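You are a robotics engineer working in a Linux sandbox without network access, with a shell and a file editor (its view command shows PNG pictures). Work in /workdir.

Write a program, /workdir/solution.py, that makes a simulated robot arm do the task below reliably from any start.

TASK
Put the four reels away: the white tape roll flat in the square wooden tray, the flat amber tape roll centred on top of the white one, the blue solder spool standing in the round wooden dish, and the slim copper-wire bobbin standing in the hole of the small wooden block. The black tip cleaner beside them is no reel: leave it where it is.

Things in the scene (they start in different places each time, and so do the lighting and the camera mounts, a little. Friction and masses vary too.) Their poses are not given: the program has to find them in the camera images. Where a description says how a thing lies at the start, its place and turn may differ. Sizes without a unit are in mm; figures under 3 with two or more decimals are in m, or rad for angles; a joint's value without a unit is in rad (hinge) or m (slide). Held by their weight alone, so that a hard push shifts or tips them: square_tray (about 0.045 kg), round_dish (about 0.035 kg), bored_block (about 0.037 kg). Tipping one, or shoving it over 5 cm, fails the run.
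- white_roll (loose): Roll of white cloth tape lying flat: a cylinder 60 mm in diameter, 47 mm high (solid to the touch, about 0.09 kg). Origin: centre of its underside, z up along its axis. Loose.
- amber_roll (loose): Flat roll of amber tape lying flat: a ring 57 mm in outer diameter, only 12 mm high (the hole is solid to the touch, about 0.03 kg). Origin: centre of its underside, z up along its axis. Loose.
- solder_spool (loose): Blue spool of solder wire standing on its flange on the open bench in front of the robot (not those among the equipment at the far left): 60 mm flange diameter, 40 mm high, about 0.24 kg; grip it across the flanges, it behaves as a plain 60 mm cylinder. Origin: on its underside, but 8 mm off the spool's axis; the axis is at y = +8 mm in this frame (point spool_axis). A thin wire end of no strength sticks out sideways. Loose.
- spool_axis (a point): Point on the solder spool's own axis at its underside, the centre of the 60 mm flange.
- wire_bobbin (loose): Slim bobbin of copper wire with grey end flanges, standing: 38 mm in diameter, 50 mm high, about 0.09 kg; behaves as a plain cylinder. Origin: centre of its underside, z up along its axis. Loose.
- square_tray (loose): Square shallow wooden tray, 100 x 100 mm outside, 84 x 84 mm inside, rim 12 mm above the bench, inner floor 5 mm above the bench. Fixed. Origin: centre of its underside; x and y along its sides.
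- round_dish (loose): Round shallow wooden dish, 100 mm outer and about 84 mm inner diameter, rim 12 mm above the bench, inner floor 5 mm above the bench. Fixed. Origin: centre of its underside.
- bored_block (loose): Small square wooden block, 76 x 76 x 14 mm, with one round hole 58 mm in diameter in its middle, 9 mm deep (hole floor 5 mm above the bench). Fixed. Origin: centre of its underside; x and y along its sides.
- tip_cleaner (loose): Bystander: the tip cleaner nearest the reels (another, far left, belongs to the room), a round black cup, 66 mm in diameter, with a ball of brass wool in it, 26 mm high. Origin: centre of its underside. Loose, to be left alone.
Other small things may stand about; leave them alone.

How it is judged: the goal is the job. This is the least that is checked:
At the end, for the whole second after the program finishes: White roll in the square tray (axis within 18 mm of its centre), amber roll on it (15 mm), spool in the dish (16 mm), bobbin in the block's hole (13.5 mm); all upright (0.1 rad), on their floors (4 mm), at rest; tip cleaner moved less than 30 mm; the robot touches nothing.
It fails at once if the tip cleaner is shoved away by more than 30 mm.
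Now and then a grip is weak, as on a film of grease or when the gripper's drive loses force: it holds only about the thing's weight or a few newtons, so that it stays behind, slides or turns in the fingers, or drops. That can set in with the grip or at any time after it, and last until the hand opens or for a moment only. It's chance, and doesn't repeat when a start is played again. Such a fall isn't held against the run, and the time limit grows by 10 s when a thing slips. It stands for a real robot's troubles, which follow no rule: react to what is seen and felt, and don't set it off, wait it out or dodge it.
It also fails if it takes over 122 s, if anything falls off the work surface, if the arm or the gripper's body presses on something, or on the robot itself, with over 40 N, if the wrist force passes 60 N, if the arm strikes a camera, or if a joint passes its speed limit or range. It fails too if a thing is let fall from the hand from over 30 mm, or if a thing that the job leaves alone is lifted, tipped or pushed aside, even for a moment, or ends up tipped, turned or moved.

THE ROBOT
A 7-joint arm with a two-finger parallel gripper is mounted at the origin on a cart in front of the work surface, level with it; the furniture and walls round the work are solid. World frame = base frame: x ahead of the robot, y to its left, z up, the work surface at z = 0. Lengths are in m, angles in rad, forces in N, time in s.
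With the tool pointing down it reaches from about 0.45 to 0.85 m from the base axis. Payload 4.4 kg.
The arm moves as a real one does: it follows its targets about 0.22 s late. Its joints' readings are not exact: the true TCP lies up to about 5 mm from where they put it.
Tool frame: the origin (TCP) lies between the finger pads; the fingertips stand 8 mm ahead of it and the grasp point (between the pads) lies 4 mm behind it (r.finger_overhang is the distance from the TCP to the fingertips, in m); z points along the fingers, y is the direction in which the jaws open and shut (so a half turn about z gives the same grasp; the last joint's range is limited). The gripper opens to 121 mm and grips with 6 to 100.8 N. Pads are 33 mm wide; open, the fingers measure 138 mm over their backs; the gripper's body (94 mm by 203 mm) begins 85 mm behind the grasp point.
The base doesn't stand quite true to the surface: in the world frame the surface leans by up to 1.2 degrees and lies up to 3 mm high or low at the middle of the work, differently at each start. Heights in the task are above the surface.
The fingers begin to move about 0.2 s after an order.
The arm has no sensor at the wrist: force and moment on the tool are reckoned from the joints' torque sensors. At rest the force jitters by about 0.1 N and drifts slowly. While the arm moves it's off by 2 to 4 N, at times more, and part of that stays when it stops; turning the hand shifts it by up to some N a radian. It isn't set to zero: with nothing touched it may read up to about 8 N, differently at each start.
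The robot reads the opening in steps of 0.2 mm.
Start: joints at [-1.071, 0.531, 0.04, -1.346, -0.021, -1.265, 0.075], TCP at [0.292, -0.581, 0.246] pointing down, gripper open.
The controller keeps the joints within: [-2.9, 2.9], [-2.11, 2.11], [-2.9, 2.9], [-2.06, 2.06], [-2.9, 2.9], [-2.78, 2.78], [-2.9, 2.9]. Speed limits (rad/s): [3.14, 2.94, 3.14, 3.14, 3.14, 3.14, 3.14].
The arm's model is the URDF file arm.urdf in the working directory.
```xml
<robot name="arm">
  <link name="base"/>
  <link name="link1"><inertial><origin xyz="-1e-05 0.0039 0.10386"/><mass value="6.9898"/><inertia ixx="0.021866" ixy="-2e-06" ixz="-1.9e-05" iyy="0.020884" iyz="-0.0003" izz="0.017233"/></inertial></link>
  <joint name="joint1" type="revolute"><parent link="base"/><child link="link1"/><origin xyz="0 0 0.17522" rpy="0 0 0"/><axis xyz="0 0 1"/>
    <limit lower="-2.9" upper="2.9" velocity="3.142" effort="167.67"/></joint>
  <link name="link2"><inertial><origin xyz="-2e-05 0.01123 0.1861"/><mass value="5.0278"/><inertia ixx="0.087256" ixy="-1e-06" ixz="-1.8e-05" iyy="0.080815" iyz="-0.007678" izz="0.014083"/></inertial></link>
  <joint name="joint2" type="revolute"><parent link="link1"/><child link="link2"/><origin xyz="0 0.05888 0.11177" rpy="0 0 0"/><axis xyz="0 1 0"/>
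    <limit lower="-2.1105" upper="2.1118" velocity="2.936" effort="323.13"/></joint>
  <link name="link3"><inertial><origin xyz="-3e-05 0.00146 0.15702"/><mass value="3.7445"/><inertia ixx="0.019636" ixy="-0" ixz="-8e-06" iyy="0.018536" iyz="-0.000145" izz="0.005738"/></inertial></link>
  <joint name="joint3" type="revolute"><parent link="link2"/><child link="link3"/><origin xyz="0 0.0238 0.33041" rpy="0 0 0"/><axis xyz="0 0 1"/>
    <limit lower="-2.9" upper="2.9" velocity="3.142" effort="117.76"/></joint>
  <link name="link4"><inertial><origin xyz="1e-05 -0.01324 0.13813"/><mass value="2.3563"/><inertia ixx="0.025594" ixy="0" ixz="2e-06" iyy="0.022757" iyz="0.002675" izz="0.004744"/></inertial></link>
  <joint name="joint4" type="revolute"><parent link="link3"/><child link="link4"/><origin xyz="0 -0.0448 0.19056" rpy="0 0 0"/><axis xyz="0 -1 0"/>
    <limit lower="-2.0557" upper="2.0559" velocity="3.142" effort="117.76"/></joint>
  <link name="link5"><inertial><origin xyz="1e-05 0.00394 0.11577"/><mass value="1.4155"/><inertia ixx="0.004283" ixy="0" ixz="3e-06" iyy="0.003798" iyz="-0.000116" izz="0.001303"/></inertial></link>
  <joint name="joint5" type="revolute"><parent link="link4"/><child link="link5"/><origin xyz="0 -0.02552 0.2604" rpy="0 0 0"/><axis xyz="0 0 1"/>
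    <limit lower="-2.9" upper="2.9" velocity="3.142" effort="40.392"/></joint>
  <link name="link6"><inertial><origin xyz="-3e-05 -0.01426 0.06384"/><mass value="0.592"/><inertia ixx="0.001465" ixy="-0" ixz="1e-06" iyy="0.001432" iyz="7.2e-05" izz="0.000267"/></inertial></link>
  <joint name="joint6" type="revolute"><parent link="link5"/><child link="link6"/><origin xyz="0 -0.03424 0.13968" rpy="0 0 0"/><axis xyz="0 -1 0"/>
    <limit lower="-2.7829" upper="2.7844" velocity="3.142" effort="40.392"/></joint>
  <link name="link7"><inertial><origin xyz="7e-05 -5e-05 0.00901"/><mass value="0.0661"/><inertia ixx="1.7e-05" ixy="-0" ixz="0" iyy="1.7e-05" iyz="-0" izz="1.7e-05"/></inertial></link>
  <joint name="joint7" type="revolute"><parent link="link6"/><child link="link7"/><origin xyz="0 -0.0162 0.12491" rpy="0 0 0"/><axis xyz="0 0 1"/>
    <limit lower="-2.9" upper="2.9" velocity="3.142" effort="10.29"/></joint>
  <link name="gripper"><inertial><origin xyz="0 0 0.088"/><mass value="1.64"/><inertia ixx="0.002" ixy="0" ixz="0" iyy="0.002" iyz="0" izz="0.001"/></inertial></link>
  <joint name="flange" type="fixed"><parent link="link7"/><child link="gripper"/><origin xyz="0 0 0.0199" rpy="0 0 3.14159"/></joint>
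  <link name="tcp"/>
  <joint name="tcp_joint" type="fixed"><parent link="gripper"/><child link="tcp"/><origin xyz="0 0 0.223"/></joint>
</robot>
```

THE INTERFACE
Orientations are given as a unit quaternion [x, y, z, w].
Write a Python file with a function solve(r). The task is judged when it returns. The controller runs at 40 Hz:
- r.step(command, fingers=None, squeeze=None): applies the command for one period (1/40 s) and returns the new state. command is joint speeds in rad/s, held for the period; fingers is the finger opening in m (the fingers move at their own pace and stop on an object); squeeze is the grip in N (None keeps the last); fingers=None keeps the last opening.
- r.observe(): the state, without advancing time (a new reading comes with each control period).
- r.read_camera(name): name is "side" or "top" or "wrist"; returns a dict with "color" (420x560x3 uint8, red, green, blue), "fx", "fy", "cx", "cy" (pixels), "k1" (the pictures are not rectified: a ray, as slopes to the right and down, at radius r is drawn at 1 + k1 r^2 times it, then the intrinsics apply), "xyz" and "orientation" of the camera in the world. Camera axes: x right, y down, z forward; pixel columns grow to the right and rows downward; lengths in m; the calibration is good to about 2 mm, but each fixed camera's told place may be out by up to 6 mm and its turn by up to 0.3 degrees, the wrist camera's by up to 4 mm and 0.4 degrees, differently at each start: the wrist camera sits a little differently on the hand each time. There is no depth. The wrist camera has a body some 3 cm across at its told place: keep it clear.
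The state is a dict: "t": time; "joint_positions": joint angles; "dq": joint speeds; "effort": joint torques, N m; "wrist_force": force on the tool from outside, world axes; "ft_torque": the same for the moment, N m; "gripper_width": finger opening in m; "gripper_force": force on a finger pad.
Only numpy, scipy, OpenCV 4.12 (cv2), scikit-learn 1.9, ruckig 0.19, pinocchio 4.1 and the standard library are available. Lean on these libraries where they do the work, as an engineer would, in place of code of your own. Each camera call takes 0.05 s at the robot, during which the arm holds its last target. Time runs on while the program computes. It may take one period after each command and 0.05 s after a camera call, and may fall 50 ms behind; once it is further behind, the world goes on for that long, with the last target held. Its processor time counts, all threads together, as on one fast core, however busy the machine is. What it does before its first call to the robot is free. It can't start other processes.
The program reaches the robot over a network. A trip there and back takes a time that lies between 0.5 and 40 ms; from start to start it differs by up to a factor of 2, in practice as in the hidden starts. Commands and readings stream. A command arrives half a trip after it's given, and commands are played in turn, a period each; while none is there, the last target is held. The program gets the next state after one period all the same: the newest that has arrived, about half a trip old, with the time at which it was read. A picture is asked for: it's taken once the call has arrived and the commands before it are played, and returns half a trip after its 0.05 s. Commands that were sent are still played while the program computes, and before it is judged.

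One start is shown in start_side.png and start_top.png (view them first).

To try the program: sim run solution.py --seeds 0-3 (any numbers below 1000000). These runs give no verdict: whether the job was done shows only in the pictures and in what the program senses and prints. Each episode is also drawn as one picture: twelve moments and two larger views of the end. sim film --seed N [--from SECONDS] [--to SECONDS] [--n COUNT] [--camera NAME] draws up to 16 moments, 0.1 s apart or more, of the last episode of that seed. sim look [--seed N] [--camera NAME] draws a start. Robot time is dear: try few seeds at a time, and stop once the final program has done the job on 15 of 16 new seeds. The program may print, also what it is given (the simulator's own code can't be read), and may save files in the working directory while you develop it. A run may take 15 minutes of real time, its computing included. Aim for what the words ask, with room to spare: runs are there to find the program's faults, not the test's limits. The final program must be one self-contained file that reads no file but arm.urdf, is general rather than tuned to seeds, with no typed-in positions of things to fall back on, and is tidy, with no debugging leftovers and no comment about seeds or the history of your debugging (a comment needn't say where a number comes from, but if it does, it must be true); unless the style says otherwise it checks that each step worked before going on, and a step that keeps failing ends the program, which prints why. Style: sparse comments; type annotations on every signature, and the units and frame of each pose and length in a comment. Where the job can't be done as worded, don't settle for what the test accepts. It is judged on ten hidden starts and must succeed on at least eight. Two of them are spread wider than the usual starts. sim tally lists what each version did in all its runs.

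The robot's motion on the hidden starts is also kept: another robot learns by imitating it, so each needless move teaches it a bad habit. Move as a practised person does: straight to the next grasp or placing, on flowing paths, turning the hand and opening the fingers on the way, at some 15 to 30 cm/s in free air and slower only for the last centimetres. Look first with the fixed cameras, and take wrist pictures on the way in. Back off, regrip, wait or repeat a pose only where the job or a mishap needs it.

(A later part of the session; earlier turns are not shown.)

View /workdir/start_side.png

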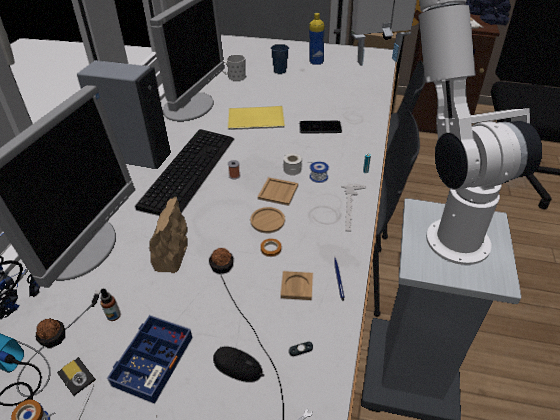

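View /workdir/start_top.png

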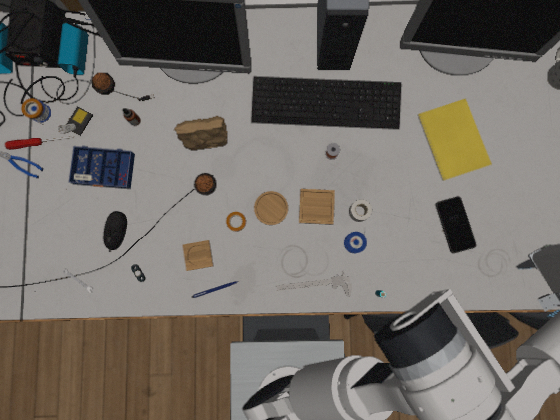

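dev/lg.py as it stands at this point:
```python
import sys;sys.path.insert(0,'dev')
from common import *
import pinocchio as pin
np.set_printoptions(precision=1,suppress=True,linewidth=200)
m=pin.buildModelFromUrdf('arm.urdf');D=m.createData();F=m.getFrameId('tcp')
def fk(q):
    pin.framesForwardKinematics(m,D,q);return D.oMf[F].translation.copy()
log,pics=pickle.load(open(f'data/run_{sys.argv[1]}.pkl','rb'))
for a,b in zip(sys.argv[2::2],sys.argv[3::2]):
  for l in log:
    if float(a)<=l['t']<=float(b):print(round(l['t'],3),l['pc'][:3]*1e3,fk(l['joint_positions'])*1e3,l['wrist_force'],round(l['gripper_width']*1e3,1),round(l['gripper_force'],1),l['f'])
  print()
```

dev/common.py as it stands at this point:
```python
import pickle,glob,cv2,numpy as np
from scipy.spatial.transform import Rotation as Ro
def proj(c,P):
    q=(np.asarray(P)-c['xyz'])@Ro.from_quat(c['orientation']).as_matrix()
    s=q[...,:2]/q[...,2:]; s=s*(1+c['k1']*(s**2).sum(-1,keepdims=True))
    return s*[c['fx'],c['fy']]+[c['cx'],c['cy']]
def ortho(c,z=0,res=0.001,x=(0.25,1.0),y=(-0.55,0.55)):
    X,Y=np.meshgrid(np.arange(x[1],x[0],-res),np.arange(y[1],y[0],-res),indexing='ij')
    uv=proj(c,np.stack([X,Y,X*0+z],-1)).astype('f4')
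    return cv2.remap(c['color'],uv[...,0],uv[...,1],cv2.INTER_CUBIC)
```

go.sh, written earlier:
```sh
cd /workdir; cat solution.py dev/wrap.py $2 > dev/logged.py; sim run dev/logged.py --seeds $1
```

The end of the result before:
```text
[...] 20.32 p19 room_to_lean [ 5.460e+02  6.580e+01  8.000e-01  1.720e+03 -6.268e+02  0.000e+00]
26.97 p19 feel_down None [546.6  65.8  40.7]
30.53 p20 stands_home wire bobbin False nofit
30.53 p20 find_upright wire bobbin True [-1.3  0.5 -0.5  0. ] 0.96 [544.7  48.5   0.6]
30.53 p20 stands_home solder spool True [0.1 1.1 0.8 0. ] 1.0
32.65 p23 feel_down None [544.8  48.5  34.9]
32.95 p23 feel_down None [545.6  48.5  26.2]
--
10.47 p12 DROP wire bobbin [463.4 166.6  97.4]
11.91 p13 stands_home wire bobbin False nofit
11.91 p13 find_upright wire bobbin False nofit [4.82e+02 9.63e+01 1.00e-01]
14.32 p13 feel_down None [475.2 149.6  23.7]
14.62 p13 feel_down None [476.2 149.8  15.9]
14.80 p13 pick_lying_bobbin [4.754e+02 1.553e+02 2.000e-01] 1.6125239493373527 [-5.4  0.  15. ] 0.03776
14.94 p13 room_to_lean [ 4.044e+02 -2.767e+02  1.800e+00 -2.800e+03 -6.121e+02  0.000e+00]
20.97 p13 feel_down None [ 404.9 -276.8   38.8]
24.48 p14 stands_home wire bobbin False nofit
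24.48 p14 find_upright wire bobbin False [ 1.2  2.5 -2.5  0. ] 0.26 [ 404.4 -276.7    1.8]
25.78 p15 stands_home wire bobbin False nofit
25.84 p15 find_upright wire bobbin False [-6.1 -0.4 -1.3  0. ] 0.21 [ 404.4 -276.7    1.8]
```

```bash
cd /workdir; sim film --seed 107 --from 17 --to 24.5 --camera side; sim film --seed 107 --from 20.7 --to 23.7 --camera wrist; python3 dev/lg.py 54621 20.7 21.4; python3 - <<'E'
import sys;sys.path.insert(0,'dev')
from common import *
log,pics=pickle.load(open('data/run_54621.pkl','rb'))
a=[cv2.imread(f) for f in sorted(glob.glob('pics/part_*_107.png'))];b=np.hstack([pics[i]['color'] for i in(14,15,-1)])[...,::-1]
w=a[0].shape[1];cv2.imwrite('m.png',np.vstack(a+[cv2.resize(b,(w,w//4))]))
E
```

View /workdir/m.png

```text
picture: /workdir/pics/part_2_107.png
picture: /workdir/pics/part_3_107.png
20.717 [ 404.4 -276.7   38. ] [ 404.7 -276.8   40. ] [-1.8  0.7  3.4] 37.8 14.0 0.023
20.742 [ 404.4 -276.7   37.9] [ 404.8 -276.8   39.8] [-1.5  0.9  3.4] 37.8 14.0 0.023
20.767 [ 404.4 -276.7   37.8] [ 404.8 -276.8   39.6] [-1.5  0.3  3.5] 37.8 14.0 0.023
20.792 [ 404.4 -276.7   37.7] [ 404.9 -276.8   39.4] [-1.4  0.5  3.4] 37.8 14.0 0.023
20.817 [ 404.4 -276.7   37.5] [ 404.9 -276.8   39.3] [-1.7  0.8  3.2] 37.8 14.0 0.023
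20.842 [ 404.4 -276.7   37.4] [ 404.9 -276.8   39.1] [-1.7  1.   3.3] 37.8 14.0 0.023
20.867 [ 404.4 -276.7   37.3] [ 404.9 -276.8   39. ] [-1.6  0.8  4.5] 37.8 14.0 0.023
20.892 [ 404.4 -276.7   37.2] [ 404.9 -276.8   39. ] [-1.6  1.4  5.4] 37.8 14.0 0.023
20.917 [ 404.4 -276.7   37. ] [ 404.9 -276.8   38.9] [-1.   1.6  6.7] 37.8 14.0 0.023
20.942 [ 404.4 -276.7   36.9] [ 404.9 -276.8   38.8] [-1.   2.   7.9] 37.8 14.0 0.023
20.967 [ 404.4 -276.7   36.8] [ 404.9 -276.8   38.8] [-0.9  3.   8.9] 37.8 14.0 0.023
20.992 [ 404.4 -276.7   38.8] [ 404.8 -276.9   38.8] [-1.   2.6  9.4] 37.8 14.0 0.062
21.017 [ 404.4 -276.7   38.8] [ 404.8 -276.9   38.7] [-0.9  2.6  9.9] 37.8 14.0 0.062
21.042 [ 404.4 -276.7   38.8] [ 404.8 -277.    38.7] [-0.7  3.1 10.5] 37.8 14.0 0.062
21.067 [ 404.4 -276.7   38.8] [ 404.8 -277.    38.7] [-0.6  3.  10.8] 37.8 14.0 0.062
21.092 [ 404.4 -276.7   38.8] [ 404.8 -277.    38.7] [-0.7  2.8 10.1] 37.8 14.0 0.062
21.117 [ 404.4 -276.7   38.8] [ 404.8 -277.    38.7] [-0.9  3.2 10. ] 37.8 14.0 0.062
21.142 [ 404.4 -276.7   38.8] [ 404.8 -277.    38.7] [-0.8  3.1 10. ] 37.8 14.0 0.062
21.167 [ 404.4 -276.7   38.8] [ 404.8 -277.    38.7] [-0.7  2.9 10. ] 37.8 14.0 0.062
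21.192 [ 404.4 -276.7   38.8] [ 404.8 -277.    38.6] [-1.7  1.1  3.1] 38.4 0.0 0.062
21.217 [ 404.4 -276.7   38.8] [ 404.8 -277.    38.4] [-2.1  1.8  4. ] 40.5 0.0 0.062
21.242 [ 404.4 -276.7   38.8] [ 404.9 -277.    38.3] [-1.2  1.4  4.5] 43.4 0.0 0.062
21.267 [ 404.4 -276.7   38.9] [ 404.9 -277.    38.3] [-1.1  1.1  4. ] 46.7 0.0 0.062
21.292 [ 404.4 -276.7   39.1] [ 404.9 -277.    38.3] [-1.   0.8  4.5] 50.4 0.0 0.062
21.317 [ 404.4 -276.7   39.5] [ 404.9 -277.    38.3] [-1.2  1.1  4.2] 54.4 0.0 0.062
21.342 [ 404.4 -276.7   40.1] [ 404.9 -277.    38.3] [-1.2  1.   4.5] 57.4 0.0 0.062
21.367 [ 404.4 -276.7   41.1] [ 404.9 -277.    38.3] [-1.4  1.1  4.3] 59.4 0.0 0.062
21.392 [ 404.4 -276.7   42.5] [ 404.9 -277.    38.4] [-1.4  1.3  4. ] 60.5 0.0 0.062
```

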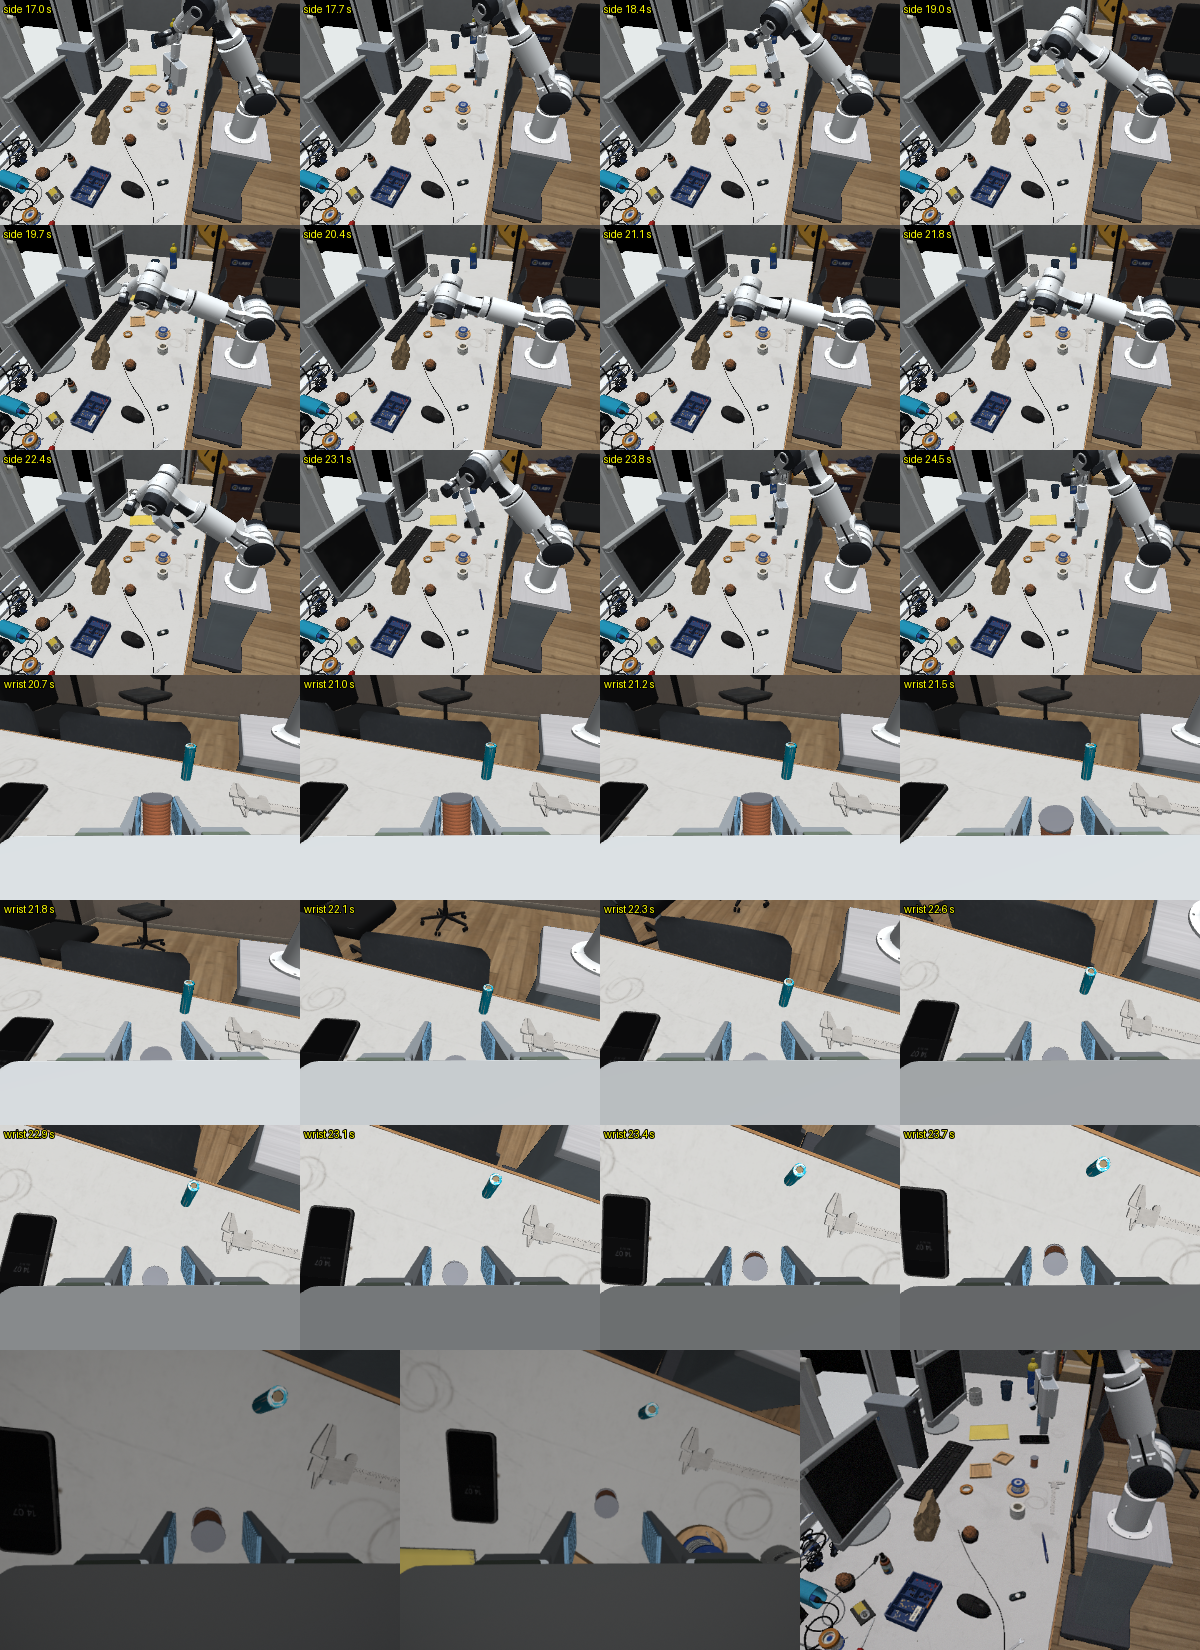

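```bash
cd /workdir && cat -n solution.py | sed -n 1,520p
```

```bash
cd /workdir && cat -n solution.py | sed -n 520,1100p
```

```bash
cd /workdir && cat dev/lying.py dev/drop.py dev/go.sh; ls data old; sim tally
```

```text
     1	"""Put four reels away: find them from the fixed cameras, refine from the wrist on the way in.
     2	
     3	Units are m, rad, N and s. "World" is the base frame and "tool" the TCP frame.
     4	"""
     5	from __future__ import annotations
     6	
     7	from collections.abc import Callable, Iterator
     8	from dataclasses import dataclass
     9	from itertools import pairwise, permutations, product
    10	from typing import Any
    11	
    12	import cv2
    13	import numpy as np
    14	import pinocchio as pin
    15	import ruckig
    16	from scipy import ndimage
    17	from scipy.spatial.transform import Rotation
    18	
    19	cv2.setNumThreads(1)
    20	Array = np.ndarray
    21	
    22	
    23	@dataclass(frozen=True)
    24	class Thing:
    25	    name: str
    26	    radius: float  # m; half the side if square
    27	    height: float  # m
    28	    mix: tuple[float, float, float]  # weights of red, green, blue that bring out its top face
    29	    # Edges on the top face: radius in m, and +1 if brighter inside, -1 if darker, 0 if either.
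    30	    edges: tuple[tuple[float, int], ...]
    31	    square: bool = False
    32	    seat: float = 0.005  # m above its underside at which a reel stands on it
    33	
    34	
    35	WOOD = (1.0, 0.0, -0.6)
    36	WHITE = Thing("white roll", 0.030, 0.047, (-0.5, 0.0, 1.6), ((0.0290, 1), (0.0178, -1)), seat=0.047)
    37	AMBER = Thing("amber roll", 0.0285, 0.012, (1.0, 0.0, -0.85), ((0.0281, 1), (0.0191, -1)))
    38	SPOOL = Thing("solder spool", 0.030, 0.040, (-0.7, 0.0, 1.0), ((0.0294, 1), (0.0176, -1), (0.0081, 1)))
    39	BOBBIN = Thing("wire bobbin", 0.019, 0.050, (0.0, 0.0, 1.0), ((0.0186, 0), (0.0064, -1)))
    40	TRAY = Thing("square tray", 0.050, 0.012, WOOD, ((0.0491, 1),), square=True)
    41	DISH = Thing("round dish", 0.050, 0.012, WOOD, ((0.0490, 1),))
    42	BLOCK = Thing("bored block", 0.038, 0.014, WOOD, ((0.0378, 1),), square=True)
    43	THINGS = (WHITE, AMBER, SPOOL, BOBBIN, TRAY, DISH, BLOCK)
    44	HOME = {WHITE: TRAY, AMBER: WHITE, SPOOL: DISH, BOBBIN: BLOCK}
    45	
    46	# The blue pads as the wrist camera sees them, in m in the tool frame.
    47	PAD_HALF, PAD_TIP, PAD_ROOT, PAD_THICK = 0.0155, 0.006, -0.0493, 0.0028
    48	HAND_ROW = 290  # wrist pictures show the gripper's body from about this row down
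    49	CELL = 0.003  # m, cell size of plan views of the bench
    50	SURVEYED = ((0.24, 0.96), (-0.66, 0.66))  # m, world x and y range of the plan views
    51	
    52	TICK = 0.025  # s
    53	# Rows: speed, acceleration, jerk. Columns: across and up or down (m); yaw, joint 3 and lean (rad).
    54	PACE = np.array([[0.27, 0.20, 1.3, 0.6, 0.6], [0.8, 0.8, 3.5, 1.5, 1.2], [4.0, 4.5, 18.0, 8.0, 6.0]])
    55	UP, TIP = np.eye(6)[[2, 5]]  # 1 m up and 1 rad of lean, as changes of hand pose
    56	CREEP = 0.005  # m/s while feeling for a floor
    57	SQUEEZE = 14.0  # N
    58	HEADROOM = 0.012  # m over obstacles in the bends of a path, and twice that between them
    59	# Nearest distance from the base axis (m) at which a vertical tool gets to the bench, by joint 3 (rad).
    60	INNER_REACH = np.array([[0.395, 0.400, 0.413, 0.436, 0.468, 0.502], [-1.45, -1.2, -0.9, -0.6, -0.3, 0.0]])
    61	LEAN = 1.15  # rad, turns a lying bobbin far enough to settle on its end
    62	CENTRED = 0.008  # m, how far from the middle of its seat a reel may be left
    63	MAX_MISHAPS = 5  # for each reel
    64	DEADLINE = 116.0  # s
    65	
    66	
    67	class GiveUp(Exception):
    68	    """The job cannot go on."""
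    69	
    70	
    71	class Mishap(Exception):
    72	    """A step failed and the reel has to be found anew."""
    73	
    74	    def __init__(self, reel: Thing, why: str) -> None:
    75	        super().__init__(f"{reel.name}: {why}")
    76	        self.reel = reel
    77	
    78	
    79	class WeakGrip(Mishap):
    80	    """The grip gave way before the reel had left its place."""
    81	
    82	
    83	def transform(pose: Array, points: Array) -> Array:
    84	    """Apply a 4x4 pose to points (m)."""
    85	    return points @ pose[:3, :3].T + pose[:3, 3]
    86	
    87	
    88	def make_pose(shift: Array, turn: Array) -> Array:
    89	    """4x4 pose from a shift (m) and a rotation vector (rad), both in the parent frame."""
    90	    pose = np.eye(4)
    91	    pose[:3, :3], pose[:3, 3] = pin.exp3(np.asarray(turn, float)), shift
    92	    return pose
    93	
    94	
    95	class View:
    96	    """One picture, the bench's colour in it, its unhidden part and the camera's pose (4x4, world)."""
    97	
    98	    def __init__(self, shot: dict[str, Any]) -> None:
    99	        self.pose = make_pose(shot["xyz"], Rotation.from_quat(shot["orientation"]).as_rotvec())
   100	        self.focal = np.array([shot["fx"], shot["fy"]])
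   101	        self.centre = np.array([shot["cx"], shot["cy"]])
   102	        self.k1 = shot["k1"]
   103	        colours = shot["color"][:HAND_ROW:6, ::6].reshape(-1, 3)
   104	        level = colours.min(1)
   105	        low, high = np.percentile(level, [65, 90])
   106	        self.bench = np.median(colours[(level >= low) & (level <= high)], axis=0).astype(np.float32)
   107	        self.image = np.ascontiguousarray(shot["color"])
   108	        self.clear = np.full(self.image.shape[:2], 255, np.uint8)
   109	
   110	    def project(self, points: Array, pose: Array | None = None) -> Array:
   111	        """Pixels of points (m) given in the frame that holds the camera's pose, world by default."""
   112	        pose = self.pose if pose is None else pose
   113	        local = (points - pose[:3, 3]) @ pose[:3, :3]
   114	        slope = local[..., :2] / np.maximum(local[..., 2:], 0.01)
   115	        return slope * (1 + self.k1 * (slope**2).sum(-1, keepdims=True)) * self.focal + self.centre
   116	
   117	
   118	def sample(image: Array, pixels: Array) -> Array:
   119	    """Values of an image at a 2-D array of (column, row) pixels, zero outside it."""
   120	    return cv2.remap(image, pixels.astype(np.float32), None, cv2.INTER_LINEAR)
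   121	
   122	
   123	@dataclass
   124	class Outline:
   125	    points: Array  # m, in the frame of their owner
   126	    along: Array  # unit tangents in that frame, anticlockwise as the camera sees them
   127	    sign: Array  # as in Thing.edges
   128	
   129	
   130	@dataclass
   131	class Fit:
   132	    values: Array
   133	    cov: Array
   134	    support: float  # share of the visible outline that lies on an edge
   135	
   136	
   137	def outline_of(thing: Thing) -> Outline:
   138	    """The edges of the top face, in m about the centre of the underside."""
   139	    parts = []
   140	    for radius, sign in thing.edges:
   141	        angle = np.linspace(0, 2 * np.pi, 4 * int(6 + 300 * radius), endpoint=False)
   142	        out = np.c_[np.cos(angle), np.sin(angle), 0 * angle]
   143	        points = radius * out
   144	        if thing.square:
   145	            side = np.floor(np.arange(len(angle)) * 4 / len(angle)) * np.pi / 2
   146	            out = np.c_[np.cos(side), np.sin(side), 0 * side]
   147	            run = np.tile(np.linspace(-0.85, 0.85, len(angle) // 4), 4)[:, None]
   148	            points = radius * (out + run * np.cross([0, 0, 1], out))
   149	        parts.append((points + [0, 0, thing.height], np.cross([0, 0, 1], out), np.full(len(out), sign)))
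   150	    return Outline(*map(np.concatenate, zip(*parts)))
   151	
   152	
   153	def pad_outline(width: float) -> Outline:
   154	    """The visible edges of both pads, in m in the tool frame, at an opening in m."""
   155	    a, face, back = PAD_HALF, width / 2, width / 2 + PAD_THICK
   156	    segments = np.array([
   157	        [(a, face, PAD_TIP), (-a, face, PAD_TIP)],
   158	        [(-a, face, PAD_TIP), (-a, face, -0.02)],
   159	        [(0.0, back, PAD_ROOT), (a, back, PAD_ROOT)],
   160	        [(a, back, PAD_ROOT), (a, back, PAD_TIP)],
   161	    ])
   162	    segments = np.concatenate([segments, segments[:, ::-1] * [1, -1, 1]])
   163	    run = segments[:, 1] - segments[:, 0]
   164	    points = segments[:, :1] + np.linspace(0.12, 0.88, 14)[:, None] * run[:, None]
   165	    along = np.repeat(run / np.linalg.norm(run, axis=1, keepdims=True), 14, axis=0)
   166	    return Outline(points.reshape(-1, 3), along, np.ones(len(along)))
   167	
   168	
   169	def fit_outline(view: View, mix: tuple[float, ...], outline: Outline,
   170	                pixels_of: Callable[[Array, Array], Array], sigma: Array, reach: float) -> Fit | None:
   171	    """Fit the values that pixels_of(values, points) takes so that the outline lies on edges.
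   172	
   173	    sigma holds their spreads about zero. The first two are shifts, searched within reach (m).
   174	    """
   175	    values = np.zeros(len(sigma))
   176	    pixels = pixels_of(values, outline.points)
   177	    seen = sample(view.clear, pixels[None])[0] == 255
   178	    if seen.mean() < 0.25:
   179	        return None
   180	    points, sign, pixels = outline.points[seen], outline.sign[seen, None], pixels[seen]
   181	    tangent = pixels_of(values, points + 1e-4 * outline.along[seen]) - pixels
   182	    normal = np.c_[-tangent[:, 1], tangent[:, 0]] / np.linalg.norm(tangent, axis=1, keepdims=True)
   183	    slopes = np.stack([pixels_of(d, points) - pixels for d in 1e-4 * np.eye(len(sigma))], -1) / 1e-4
   184	    gains = np.float32(mix) / view.bench
   185	
   186	    def strength(at: Array, gap: float) -> Array:
   187	        inner, outer = (sample(view.image, at + d * normal[:, None]) @ gains for d in (-gap, gap))
   188	        drop = inner - outer
   189	        return np.where(sign == 0, abs(drop), sign * drop) * (sample(view.clear, at) == 255)
   190	
   191	    pitch = max(1.2 / np.linalg.norm(slopes[..., :2], axis=1).mean(), reach / 9)
   192	    steps = pitch * np.arange(-np.ceil(reach / pitch), np.ceil(reach / pitch) + 1)
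   193	    shifts = np.stack(np.meshgrid(steps, steps)).reshape(2, -1)
   194	    votes = np.tanh(strength(pixels[:, None] + (slopes[..., :2] @ shifts).transpose(0, 2, 1), 1.5) / 0.12)
   195	    values[:2] = shifts[:, votes.clip(0).sum(0).argmax()]
   196	
   197	    # The extra unknown is how far bright areas bleed over their edges, in pixels.
   198	    jacobian = np.c_[np.einsum("ni,nip->np", normal, slopes), sign]
   199	    prior = np.diag(np.r_[sigma, 0.15] ** -2.0)
   200	    offsets, bleed = np.arange(-3, 3.1, 0.25), 0.0
   201	    for spread in (2.5, 1.5, 1.0, 0.7):
   202	        at = pixels_of(values, points) + bleed * sign * normal
   203	        profile = strength(at[:, None] + offsets[:, None] * normal[:, None], 0.75).clip(0)
   204	        peak = offsets[(profile * np.exp(-0.5 * (offsets / (2 * spread)) ** 2)).argmax(1)]
   205	        lobe = profile**2 * (abs(offsets - peak[:, None]) <= 1.25)
   206	        miss = lobe @ offsets / (lobe.sum(1) + 1e-9)
   207	        sharp = lobe.max(1) > 0.04**2
   208	        weight = sharp / (1 + (2 * miss / spread) ** 2) / 0.4**2
   209	        cov = np.linalg.inv(jacobian.T * weight @ jacobian + prior)
   210	        step = cov @ (jacobian.T @ (weight * miss) - prior @ np.r_[values, bleed])
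   211	        values, bleed = values + step[:-1], bleed + step[-1]
   212	    good = sharp & (abs(miss) < 0.8)
   213	    if good.sum() < 0.2 * len(seen):
   214	        return None
   215	    return Fit(values, cov[:-1, :-1], float(good.mean()))
   216	
   217	
   218	def fit_placed(view: View, mix: tuple[float, ...], outline: Outline,
   219	               place: Array, yaw: float, reach: float) -> Fit | None:
   220	    """Offsets (x, y, z, yaw) of an outline from a guessed place (m, world) and yaw (rad)."""
   221	
   222	    def pixels_of(offset: Array, points: Array) -> Array:
   223	        return view.project(transform(make_pose(place + offset[:3], [0, 0, yaw + offset[3]]), points))
   224	
   225	    return fit_outline(view, mix, outline, pixels_of, np.array([0.02, 0.02, 0.01, 0.1]), reach)
   226	
   227	
   228	def fit_thing(view: View, thing: Thing, place: Array, yaw: float, reach: float) -> Fit | None:
   229	    """fit_placed for an upright thing; place (m, world) is the centre of its underside."""
   230	    return fit_placed(view, thing.mix, outline_of(thing), place, yaw, reach)
   231	
   232	
   233	def ramp(values: Array, low: float, high: float) -> Array:
   234	    return np.clip((values - low) / (high - low), 0, 1)
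   235	
   236	
   237	def band(radii: tuple[float, float], yaw: float | None = None) -> Array:
   238	    """Averaging kernel over a ring between two radii (m); with a yaw (rad), over a square frame."""
   239	    half = int(radii[1] * (1 if yaw is None else 1.42) / CELL) + 1
   240	    x, y = CELL * np.mgrid[-half:half + 1, -half:half + 1]
   241	    distance = np.hypot(x, y)
   242	    if yaw is not None:
   243	        turned = (x + 1j * y) * np.exp(-1j * yaw)
   244	        distance = np.maximum(abs(turned.real), abs(turned.imag))
   245	    inside = (distance >= radii[0]) & (distance < radii[1])
   246	    return np.float32(inside / inside.sum())
   247	
   248	
   249	def mean_in(feature: Array, inner: float, outer: float, yaw: float | None = None) -> Array:
   250	    """Mean of a plan-view feature in the band between two radii (m) round each cell."""
   251	    return cv2.filter2D(np.float32(feature), -1, band((inner, outer), yaw))
   252	
   253	
   254	class Plan:
   255	    """A picture redrawn from above on the survey grid, as log colour ratios to the bench."""
   256	
   257	    cells = np.stack(np.meshgrid(*(np.arange(*span, CELL) for span in SURVEYED), indexing="ij"), -1)
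   258	
   259	    def __init__(self, view: View, height: float) -> None:
   260	        """height (m, world) is the level that is drawn true to place; cells are x, y (m, world)."""
   261	        coarse = np.stack(np.meshgrid(*(np.arange(low, high + 4 * CELL, 4 * CELL) for low, high in SURVEYED),
   262	                                      [height], indexing="ij"), -1)[:, :, 0]
   263	        rows, columns = self.cells.shape[:2]
   264	        pixels = cv2.warpAffine(np.float32(view.project(coarse)), np.eye(2, 3) * 4, (columns, rows))
   265	        seen = sample(view.clear, pixels) == 255
   266	        red, green, blue = (np.log((plane + np.float32(2)) / (level + 2)) * seen
   267	                            for plane, level in zip(cv2.split(sample(view.image, pixels)), view.bench))
   268	        self.light, self.warm, self.red = (red + green + blue) / 3, red - blue, red - green
   269	
   270	    def marked(self) -> Array:
   271	        """Cells that are plainly not bare bench."""
   272	        return (self.light < -0.35) | (abs(self.warm) > 0.2)
   273	
   274	
   275	def likeness(thing: Thing, plan: Plan, yaw: float | None = None) -> Array:
   276	    """How much each cell looks like the middle of the thing's top face (if square, at yaw in rad), up to 1."""
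   277	    if thing not in HOME:
   278	        wood, edge = ramp(plan.warm, 0.1, 0.3) * ramp(plan.light, -1.0, -0.6), thing.radius
< truncated lines 279-285 >
...um(mean_in(blue, 0.009, 0.014), mean_in(blue, 0.036, 0.044))
   286	    hole, face = (0.014, (0.019, 0.026)) if thing is WHITE else (0.005, (0.009, 0.016))  # radii, m
   287	    level = mean_in(plan.light, *face)
   288	    even = 1 - ramp(mean_in(plan.light**2, *face) - level**2, 0.015, 0.06)
   289	    if thing is WHITE:
   290	        surround = np.maximum(mean_in(plan.light.clip(-0.1), 0.032, 0.042), mean_in(plan.light, 0, hole))
   291	        return even * ramp(level - surround, 0, 0.08) * (1 - mean_in(ramp(abs(plan.warm), 0.1, 0.3), *face))
   292	    grey = ramp(-mean_in(plan.warm, *face), -0.15, -0.02) * ramp(level, -0.9, -0.6)
   293	    return even * grey * ramp(level - mean_in(plan.light, 0, hole), 0, 0.25)
   294	
   295	
   296	def side_likeness(thing: Thing, side: View) -> Array:
   297	    """How much each cell looks like the place of the white roll or the bobbin from the side, up to 1."""
   298	    plan = Plan(side, thing.height / 3)
   299	    if thing is BOBBIN:
   300	        flank = ramp(plan.red, 0.15, 0.35) * ramp(-plan.light, 0.2, 0.5)
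   301	    else:
   302	        flank = ramp(-plan.light, 0.1, 0.3) * ramp(plan.light, -1.4, -1.0) * (1 - ramp(abs(plan.warm), 0.1, 0.2))
   303	    cues = mean_in(flank, 0, 0.6 * thing.radius), likeness(thing, Plan(side, thing.height))
   304	    flank, face = (cv2.dilate(np.float32(cue), np.ones((11, 11), np.uint8)) for cue in cues)
   305	    return (0.3 + 0.7 * flank) * (0.4 + 0.6 * face)
   306	
   307	
   308	def peaks(scores: Array, count: int) -> Iterator[tuple[Array, float]]:
   309	    """The best separate cells of a plan-view score: place (x, y in m, world) and score."""
   310	    scores = ndimage.gaussian_filter(scores, 0.6) * (np.linalg.norm(Plan.cells, axis=-1) < 0.87)
   311	    for _ in range(count):
   312	        place = Plan.cells[np.unravel_index(scores.argmax(), scores.shape)]
   313	        yield place, float(scores.max())
   314	        scores[np.linalg.norm(Plan.cells - place, axis=-1) < 0.02] = 0
   315	
   316	
   317	def spot(thing: Thing, top: View, side: View) -> tuple[Array, float]:
   318	    """Place (x, y in m, world) and yaw (rad) of a thing from the fixed cameras."""
   319	    plan, options = Plan(top, thing.height), []
   320	    if thing in (WHITE, BOBBIN):  # much like the bench from above, so the side camera must agree
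   321	        for place, score in peaks(likeness(thing, plan) * side_likeness(thing, side), 3):
   322	            fit = fit_thing(side, thing, np.r_[place, 0], 0.0, 0.015)
   323	            options.append((score * (1 + 3 * (fit.support if fit else 0.0)), place, 0.0))
   324	    else:
   325	        for yaw in np.arange(6 if thing.square else 1) * np.pi / 12:
   326	            place, score = next(peaks(likeness(thing, plan, yaw if thing.square else None), 1))
   327	            options.append((score, place, yaw))
   328	    score, place, yaw = max(options, key=lambda option: option[0])
   329	    if score < 0.5:
   330	        raise GiveUp(f"the fixed cameras do not show the {thing.name}")
   331	    fit = fit_thing(top, thing, np.r_[place, 0], yaw, 0.002) if thing.square else None
   332	    return place, yaw + (fit.values[3] if fit else 0.0)
   333	
   334	
   335	def spot_lying_bobbin(view: View, level: float) -> tuple[Array, float] | None:
   336	    """Place under the middle (m, world) and yaw (rad) of the bobbin lying on a bench at level (m)."""
   337	    plan = Plan(view, level + BOBBIN.radius)
   338	    copper = ramp(plan.red, 0.2, 0.35) * ramp(2 * plan.red - plan.warm, 0, 0.1)
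   339	    middle, score = next(peaks(mean_in(copper, 0, 0.02) - mean_in(copper, 0.032, 0.04), 1))
   340	    if score < 0.5:
   341	        return None
   342	    # One side of the winding and its arc along one flange, in m about the place under the middle.
   343	    half, radius, run = 0.021, 0.017, np.linspace(-0.85, 0.85, 14)
   344	    points = np.r_[np.c_[half * run, 0 * run - radius, 0 * run],
   345	                   np.c_[0 * run + half, radius * np.sin(run), radius * np.cos(run)]] + [0, 0, BOBBIN.radius]
   346	    along = np.r_[np.tile([1.0, 0, 0], (14, 1)), np.c_[0 * run, np.cos(run), -np.sin(run)]]
   347	    outline = Outline(np.r_[points, points * [-1, -1, 1]], np.r_[along, along * [-1, -1, 1]], np.ones(56))
   348	    place, options = np.r_[middle, level], []
   349	    for yaw in np.arange(12) * np.pi / 12:
   350	        if fit := fit_placed(view, (1.0, -1.0, 0.0), outline, place, yaw, 0.008):
   351	            options.append((fit.support, place + fit.values[:3], yaw + fit.values[3]))
   352	    support, place, yaw = max(options, key=lambda option: option[0], default=(0.0, place, 0.0))
   353	    return (place, yaw) if support > 0.7 else None
   354	
   355	
   356	def survey_clutter(top: View, side: View, known: dict[Thing, Array]) -> Array:
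   357	    """Points (x, y, top height; m, world) of all that stands about besides the known things (x, y).
   358	
   359	    A blob in the top view is taken to be as tall as the patch it hides from the side camera.
   360	    """
   361	
   362	    def at_height(mask: Array, view: View, height: float, inverse: bool = False) -> Array:
   363	        """Move a bench-level mask along the camera's rays to a height (m), or back down."""
   364	        scale = 1 - height / view.pose[2, 3]
   365	        foot = ((view.pose[:2, 3] - Plan.cells[0, 0]) / CELL)[::-1]
   366	        flags = cv2.INTER_NEAREST | (cv2.WARP_INVERSE_MAP if inverse else 0)
   367	        return cv2.warpAffine(mask, np.c_[scale * np.eye(2), (1 - scale) * foot], mask.shape[::-1], flags=flags)
   368	
   369	    def grown(mask: Array, cells: int) -> Array:
   370	        return cv2.dilate(mask, cv2.getStructuringElement(cv2.MORPH_ELLIPSE, (2 * cells + 1,) * 2))
   371	
   372	    above, aside = (cv2.morphologyEx(np.uint8(Plan(view, 0).marked()), cv2.MORPH_OPEN, np.ones((3, 3), np.uint8))
   373	                    for view in (top, side))
   374	    ours = np.zeros_like(above)
   375	    for thing, place in known.items():
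   376	        leaning = place + (place - top.pose[:2, 3]) * thing.height / top.pose[2, 3]
   377	        ends = np.rint((np.array([place, leaning]) - Plan.cells[0, 0]) / CELL)[:, ::-1].astype(int).tolist()
   378	        cv2.line(ours, *ends, 1, int(thing.radius * (2.8 if thing.square else 2) / CELL))
   379	    count, blobs = cv2.connectedComponents(above & ~grown(ours, 4))
   380	    near_blob, column = ndimage.maximum_filter(blobs, 7), above | ours
   381	    hidden, above, aside = aside & ~grown(column, 4), grown(above, 1), grown(aside, 5) | grown(ours, 4)
   382	    hull, blob_height = np.zeros(above.shape), np.zeros(count)
   383	    for height in np.arange(0.01, 0.25, 0.01):
   384	        column &= at_height(above | ours, top, height) & at_height(aside, side, height)
   385	        hull[column > 0] = height
   386	        hiding = near_blob[(grown(column, 3) & at_height(hidden, side, height)) > 0]
   387	        blob_height[np.bincount(hiding, minlength=count) > 8] = height
   388	        hidden &= ~at_height(grown(column, 3), side, height, inverse=True)
   389	    heights = ndimage.maximum_filter(np.minimum(hull, 1.5 * blob_height[blobs] + 0.03).clip(0.01) * (blobs > 0), 2)
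   390	    points = np.dstack([Plan.cells, heights])[::2, ::2].reshape(-1, 3)
   391	    return points[points[:, 2] > 0]
   392	
   393	
   394	class Scene:
   395	    """A Kalman filter over the bench plane, the top camera's error and every thing's underside.
   396	
   397	    State, in m in the world: the plane's height at the middle and its two slopes, the shift
   398	    (x, y) that corrects the top camera, then x, y, z for each thing.
   399	    """
   400	
   401	    def __init__(self, top: View, side: View) -> None:
   402	        places, self.yaw = {}, {}
   403	        for thing in THINGS:
   404	            places[thing], self.yaw[thing] = spot(thing, top, side)
   405	        self.clutter = survey_clutter(top, side, places)
   406	        self.middle = np.mean(list(places.values()), axis=0)
   407	        self.mean = np.zeros(5 + 3 * len(THINGS))
   408	        self.cov = np.diag(np.pad([0.004, 0.013, 0.013, 0.008, 0.008], (0, 3 * len(THINGS))) ** 2)
   409	        for thing, place in places.items():
   410	            link = np.zeros((3, len(self.mean)))
   411	            link[:2, 3:5], link[2, :3] = np.eye(2), np.r_[1, place - self.middle]
   412	            self._tie(thing, link, np.r_[place, 0], np.array([0.004, 0.004, 0.0007]))
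   413	
   414	    @staticmethod
   415	    def _rows(thing: Thing) -> slice:
   416	        return slice(5 + 3 * THINGS.index(thing), 8 + 3 * THINGS.index(thing))
   417	
   418	    def _tie(self, thing: Thing, link: Array, place: Array, sigma: Array) -> None:
   419	        """Restart a thing at place (m, world), with errors of link @ the state's, plus sigma (m)."""
   420	        rows, mapping = self._rows(thing), np.eye(len(self.mean))
   421	        mapping[rows] = link
   422	        self.mean[rows], self.cov = place, mapping @ self.cov @ mapping.T
   423	        self.cov[rows, rows] += np.diag(sigma**2)
   424	
   425	    def put(self, thing: Thing, place: Array, sigma: float, on: Thing | None = None) -> None:
   426	        """Note that a thing now stands at place (x, y in m, world) on another, or on the bench."""
   427	        link = np.zeros((3, len(self.mean)))
   428	        if on:
   429	            link[2, self._rows(on).stop - 1] = 1
   430	        else:
   431	            link[2, :3] = np.r_[1, place - self.middle]
   432	        height = link[2] @ self.mean + (on.seat if on else 0.0)
   433	        self._tie(thing, link, np.r_[place, height], np.array([sigma, sigma, 0.001]))
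   434	
   435	    def doubt(self, thing: Thing, sigma: Array) -> None:
   436	        """Allow that a thing has moved by about sigma (x, y, z in m)."""
   437	        self.cov[self._rows(thing), self._rows(thing)] += np.diag(sigma**2)
   438	
   439	    def at(self, thing: Thing) -> Array:
   440	        """Centre of a thing's underside (m, world)."""
   441	        return self.mean[self._rows(thing)].copy()
   442	
   443	    def spread(self, thing: Thing) -> Array:
   444	        """Standard deviations of that place (m)."""
   445	        return np.sqrt(np.diag(self.cov)[self._rows(thing)])
   446	
   447	    def bench_height(self, place: Array) -> float:
   448	        """Height of the bench at (x, y), all in m in the world."""
   449	        return float(self.mean[:3] @ np.r_[1, place - self.middle])
   450	
   451	    def sight(self, view: View, thing: Thing, tcp: Array) -> bool:
   452	        """Update a thing from a wrist picture taken with the TCP at tcp (m, world), if it shows."""
   453	        rows, place = self._rows(thing), self.at(thing)
   454	        fit = fit_thing(view, thing, place, self.yaw[thing], 0.005 + 2.5 * self.spread(thing).max())
   455	        if fit is None or fit.support < 0.6:
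   456	            return False
   457	        ray, offset = place - view.pose[:3, 3], fit.values[:3]
   458	        range_error = 0.007 + 0.06 * (1 - fit.support)  # as a share of the distance
   459	        noise = fit.cov[:3, :3] + range_error**2 * np.outer(ray, ray)
   460	        noise += (0.0005 + 0.01 * np.linalg.norm(place - tcp)) ** 2 * np.eye(3)
   461	        precision = np.linalg.inv(self.cov[rows, rows] + noise)
   462	        if offset @ precision @ offset > 20:
   463	            return False
   464	        gain = self.cov[:, rows] @ precision
   465	        self.mean += gain @ offset
   466	        self.cov -= gain @ self.cov[rows]
   467	        self.yaw[thing] += fit.values[3] * (fit.cov[3, 3] < 0.02**2)
   468	        return True
   469	
   470	    def obstacles(self, without: Thing | None, clutter: bool = True) -> Array:
   471	        """Points (x, y, top height; m, world) of everything but one thing."""
   472	        groups = []
   473	        if clutter:
   474	            places = self.clutter[:, :2] + self.mean[3:5]
   475	            groups.append(np.c_[places, self.clutter[:, 2] + self.mean[0] + (places - self.middle) @ self.mean[1:3]])
   476	        for thing in THINGS:
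   477	            if thing is not without:
   478	                rim = outline_of(thing).points
   479	                rim[:, :2] *= thing.radius / thing.edges[0][0]
   480	                groups.append(transform(make_pose(self.at(thing), [0, 0, self.yaw[thing]]), rim))
   481	        return np.concatenate(groups)
   482	
   483	
   484	def hand_boxes(width: float, overhang: float) -> Array:
   485	    """The hand as boxes: middle x, y, half sizes x, y and lowest z, in m in the tool frame."""
   486	    finger = width / 2 + 0.0045
   487	    return np.array([(0, finger, 0.0165, 0.0045, overhang), (0, -finger, 0.0165, 0.0045, overhang),
   488	                     (0, 0, 0.047, 0.1015, -0.089), (0.08, -0.007, 0.02, 0.02, -0.18)])
   489	
   490	
   491	def gaps(points: Array, place: Array, yaw: float, boxes: Array) -> Array:
   492	    """Level distance (m) from each box to each point, with the TCP over place (x, y in m, world)."""
   493	    turned = ((points[:, 0] - place[0]) + 1j * (points[:, 1] - place[1])) * np.exp(-1j * yaw)
   494	    outside = abs(np.stack([turned.real, -turned.imag], -1) - boxes[:, None, :2]) - boxes[:, None, 2:4]
   495	    return np.linalg.norm(outside.clip(0), axis=-1)
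   496	
   497	
   498	def lowest_tcp(points: Array, place: Array, yaw: float, boxes: Array, margin: float) -> float:
   499	    """TCP height (m, world) at which the boxes just clear the points within margin (m) of them."""
   500	    points = points[(abs(points[:, :2] - place[:2]) < 0.115 + margin).all(1)]
   501	    return float(np.max(points[:, 2] + boxes[:, 4:], where=gaps(points, place, yaw, boxes) < margin, initial=0.0))
   502	
   503	
   504	def stroke(change: Array, bulge: Array | None = None, least: float = 0.0) -> Array:
   505	    """Steps, one per tick, of a smooth rest-to-rest change of hand pose that takes at least least s.
   506	
   507	    The path bows out by bulge (x, y in m, world) at its middle.
   508	    """
   509	    bulge = np.zeros(2) if bulge is None else bulge
   510	    size = np.r_[np.hypot(np.linalg.norm(change[:2]), 2.5 * np.linalg.norm(bulge)), abs(change[2:])]
   511	    goal, profile = ruckig.InputParameter(1), ruckig.Trajectory(1)
   512	    goal.target_position = [1.0]
   513	    goal.max_velocity, goal.max_acceleration, goal.max_jerk = (PACE / size.clip(1e-3)).min(1)[:, None].tolist()
   514	    ruckig.Ruckig(1).calculate(goal, profile)
   515	    ticks = int(np.ceil(max(profile.duration, least) / TICK))
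   516	    done = np.array([profile.at_time(t)[0] for t in np.linspace(0, profile.duration, ticks + 1)])
   517	    return np.diff(done * change + 4 * done * (1 - done) * np.pad(bulge, (0, 4)), axis=0)
   518	
   519	
   520	def rise(height: float, least: float = 0.0) -> Array:
```

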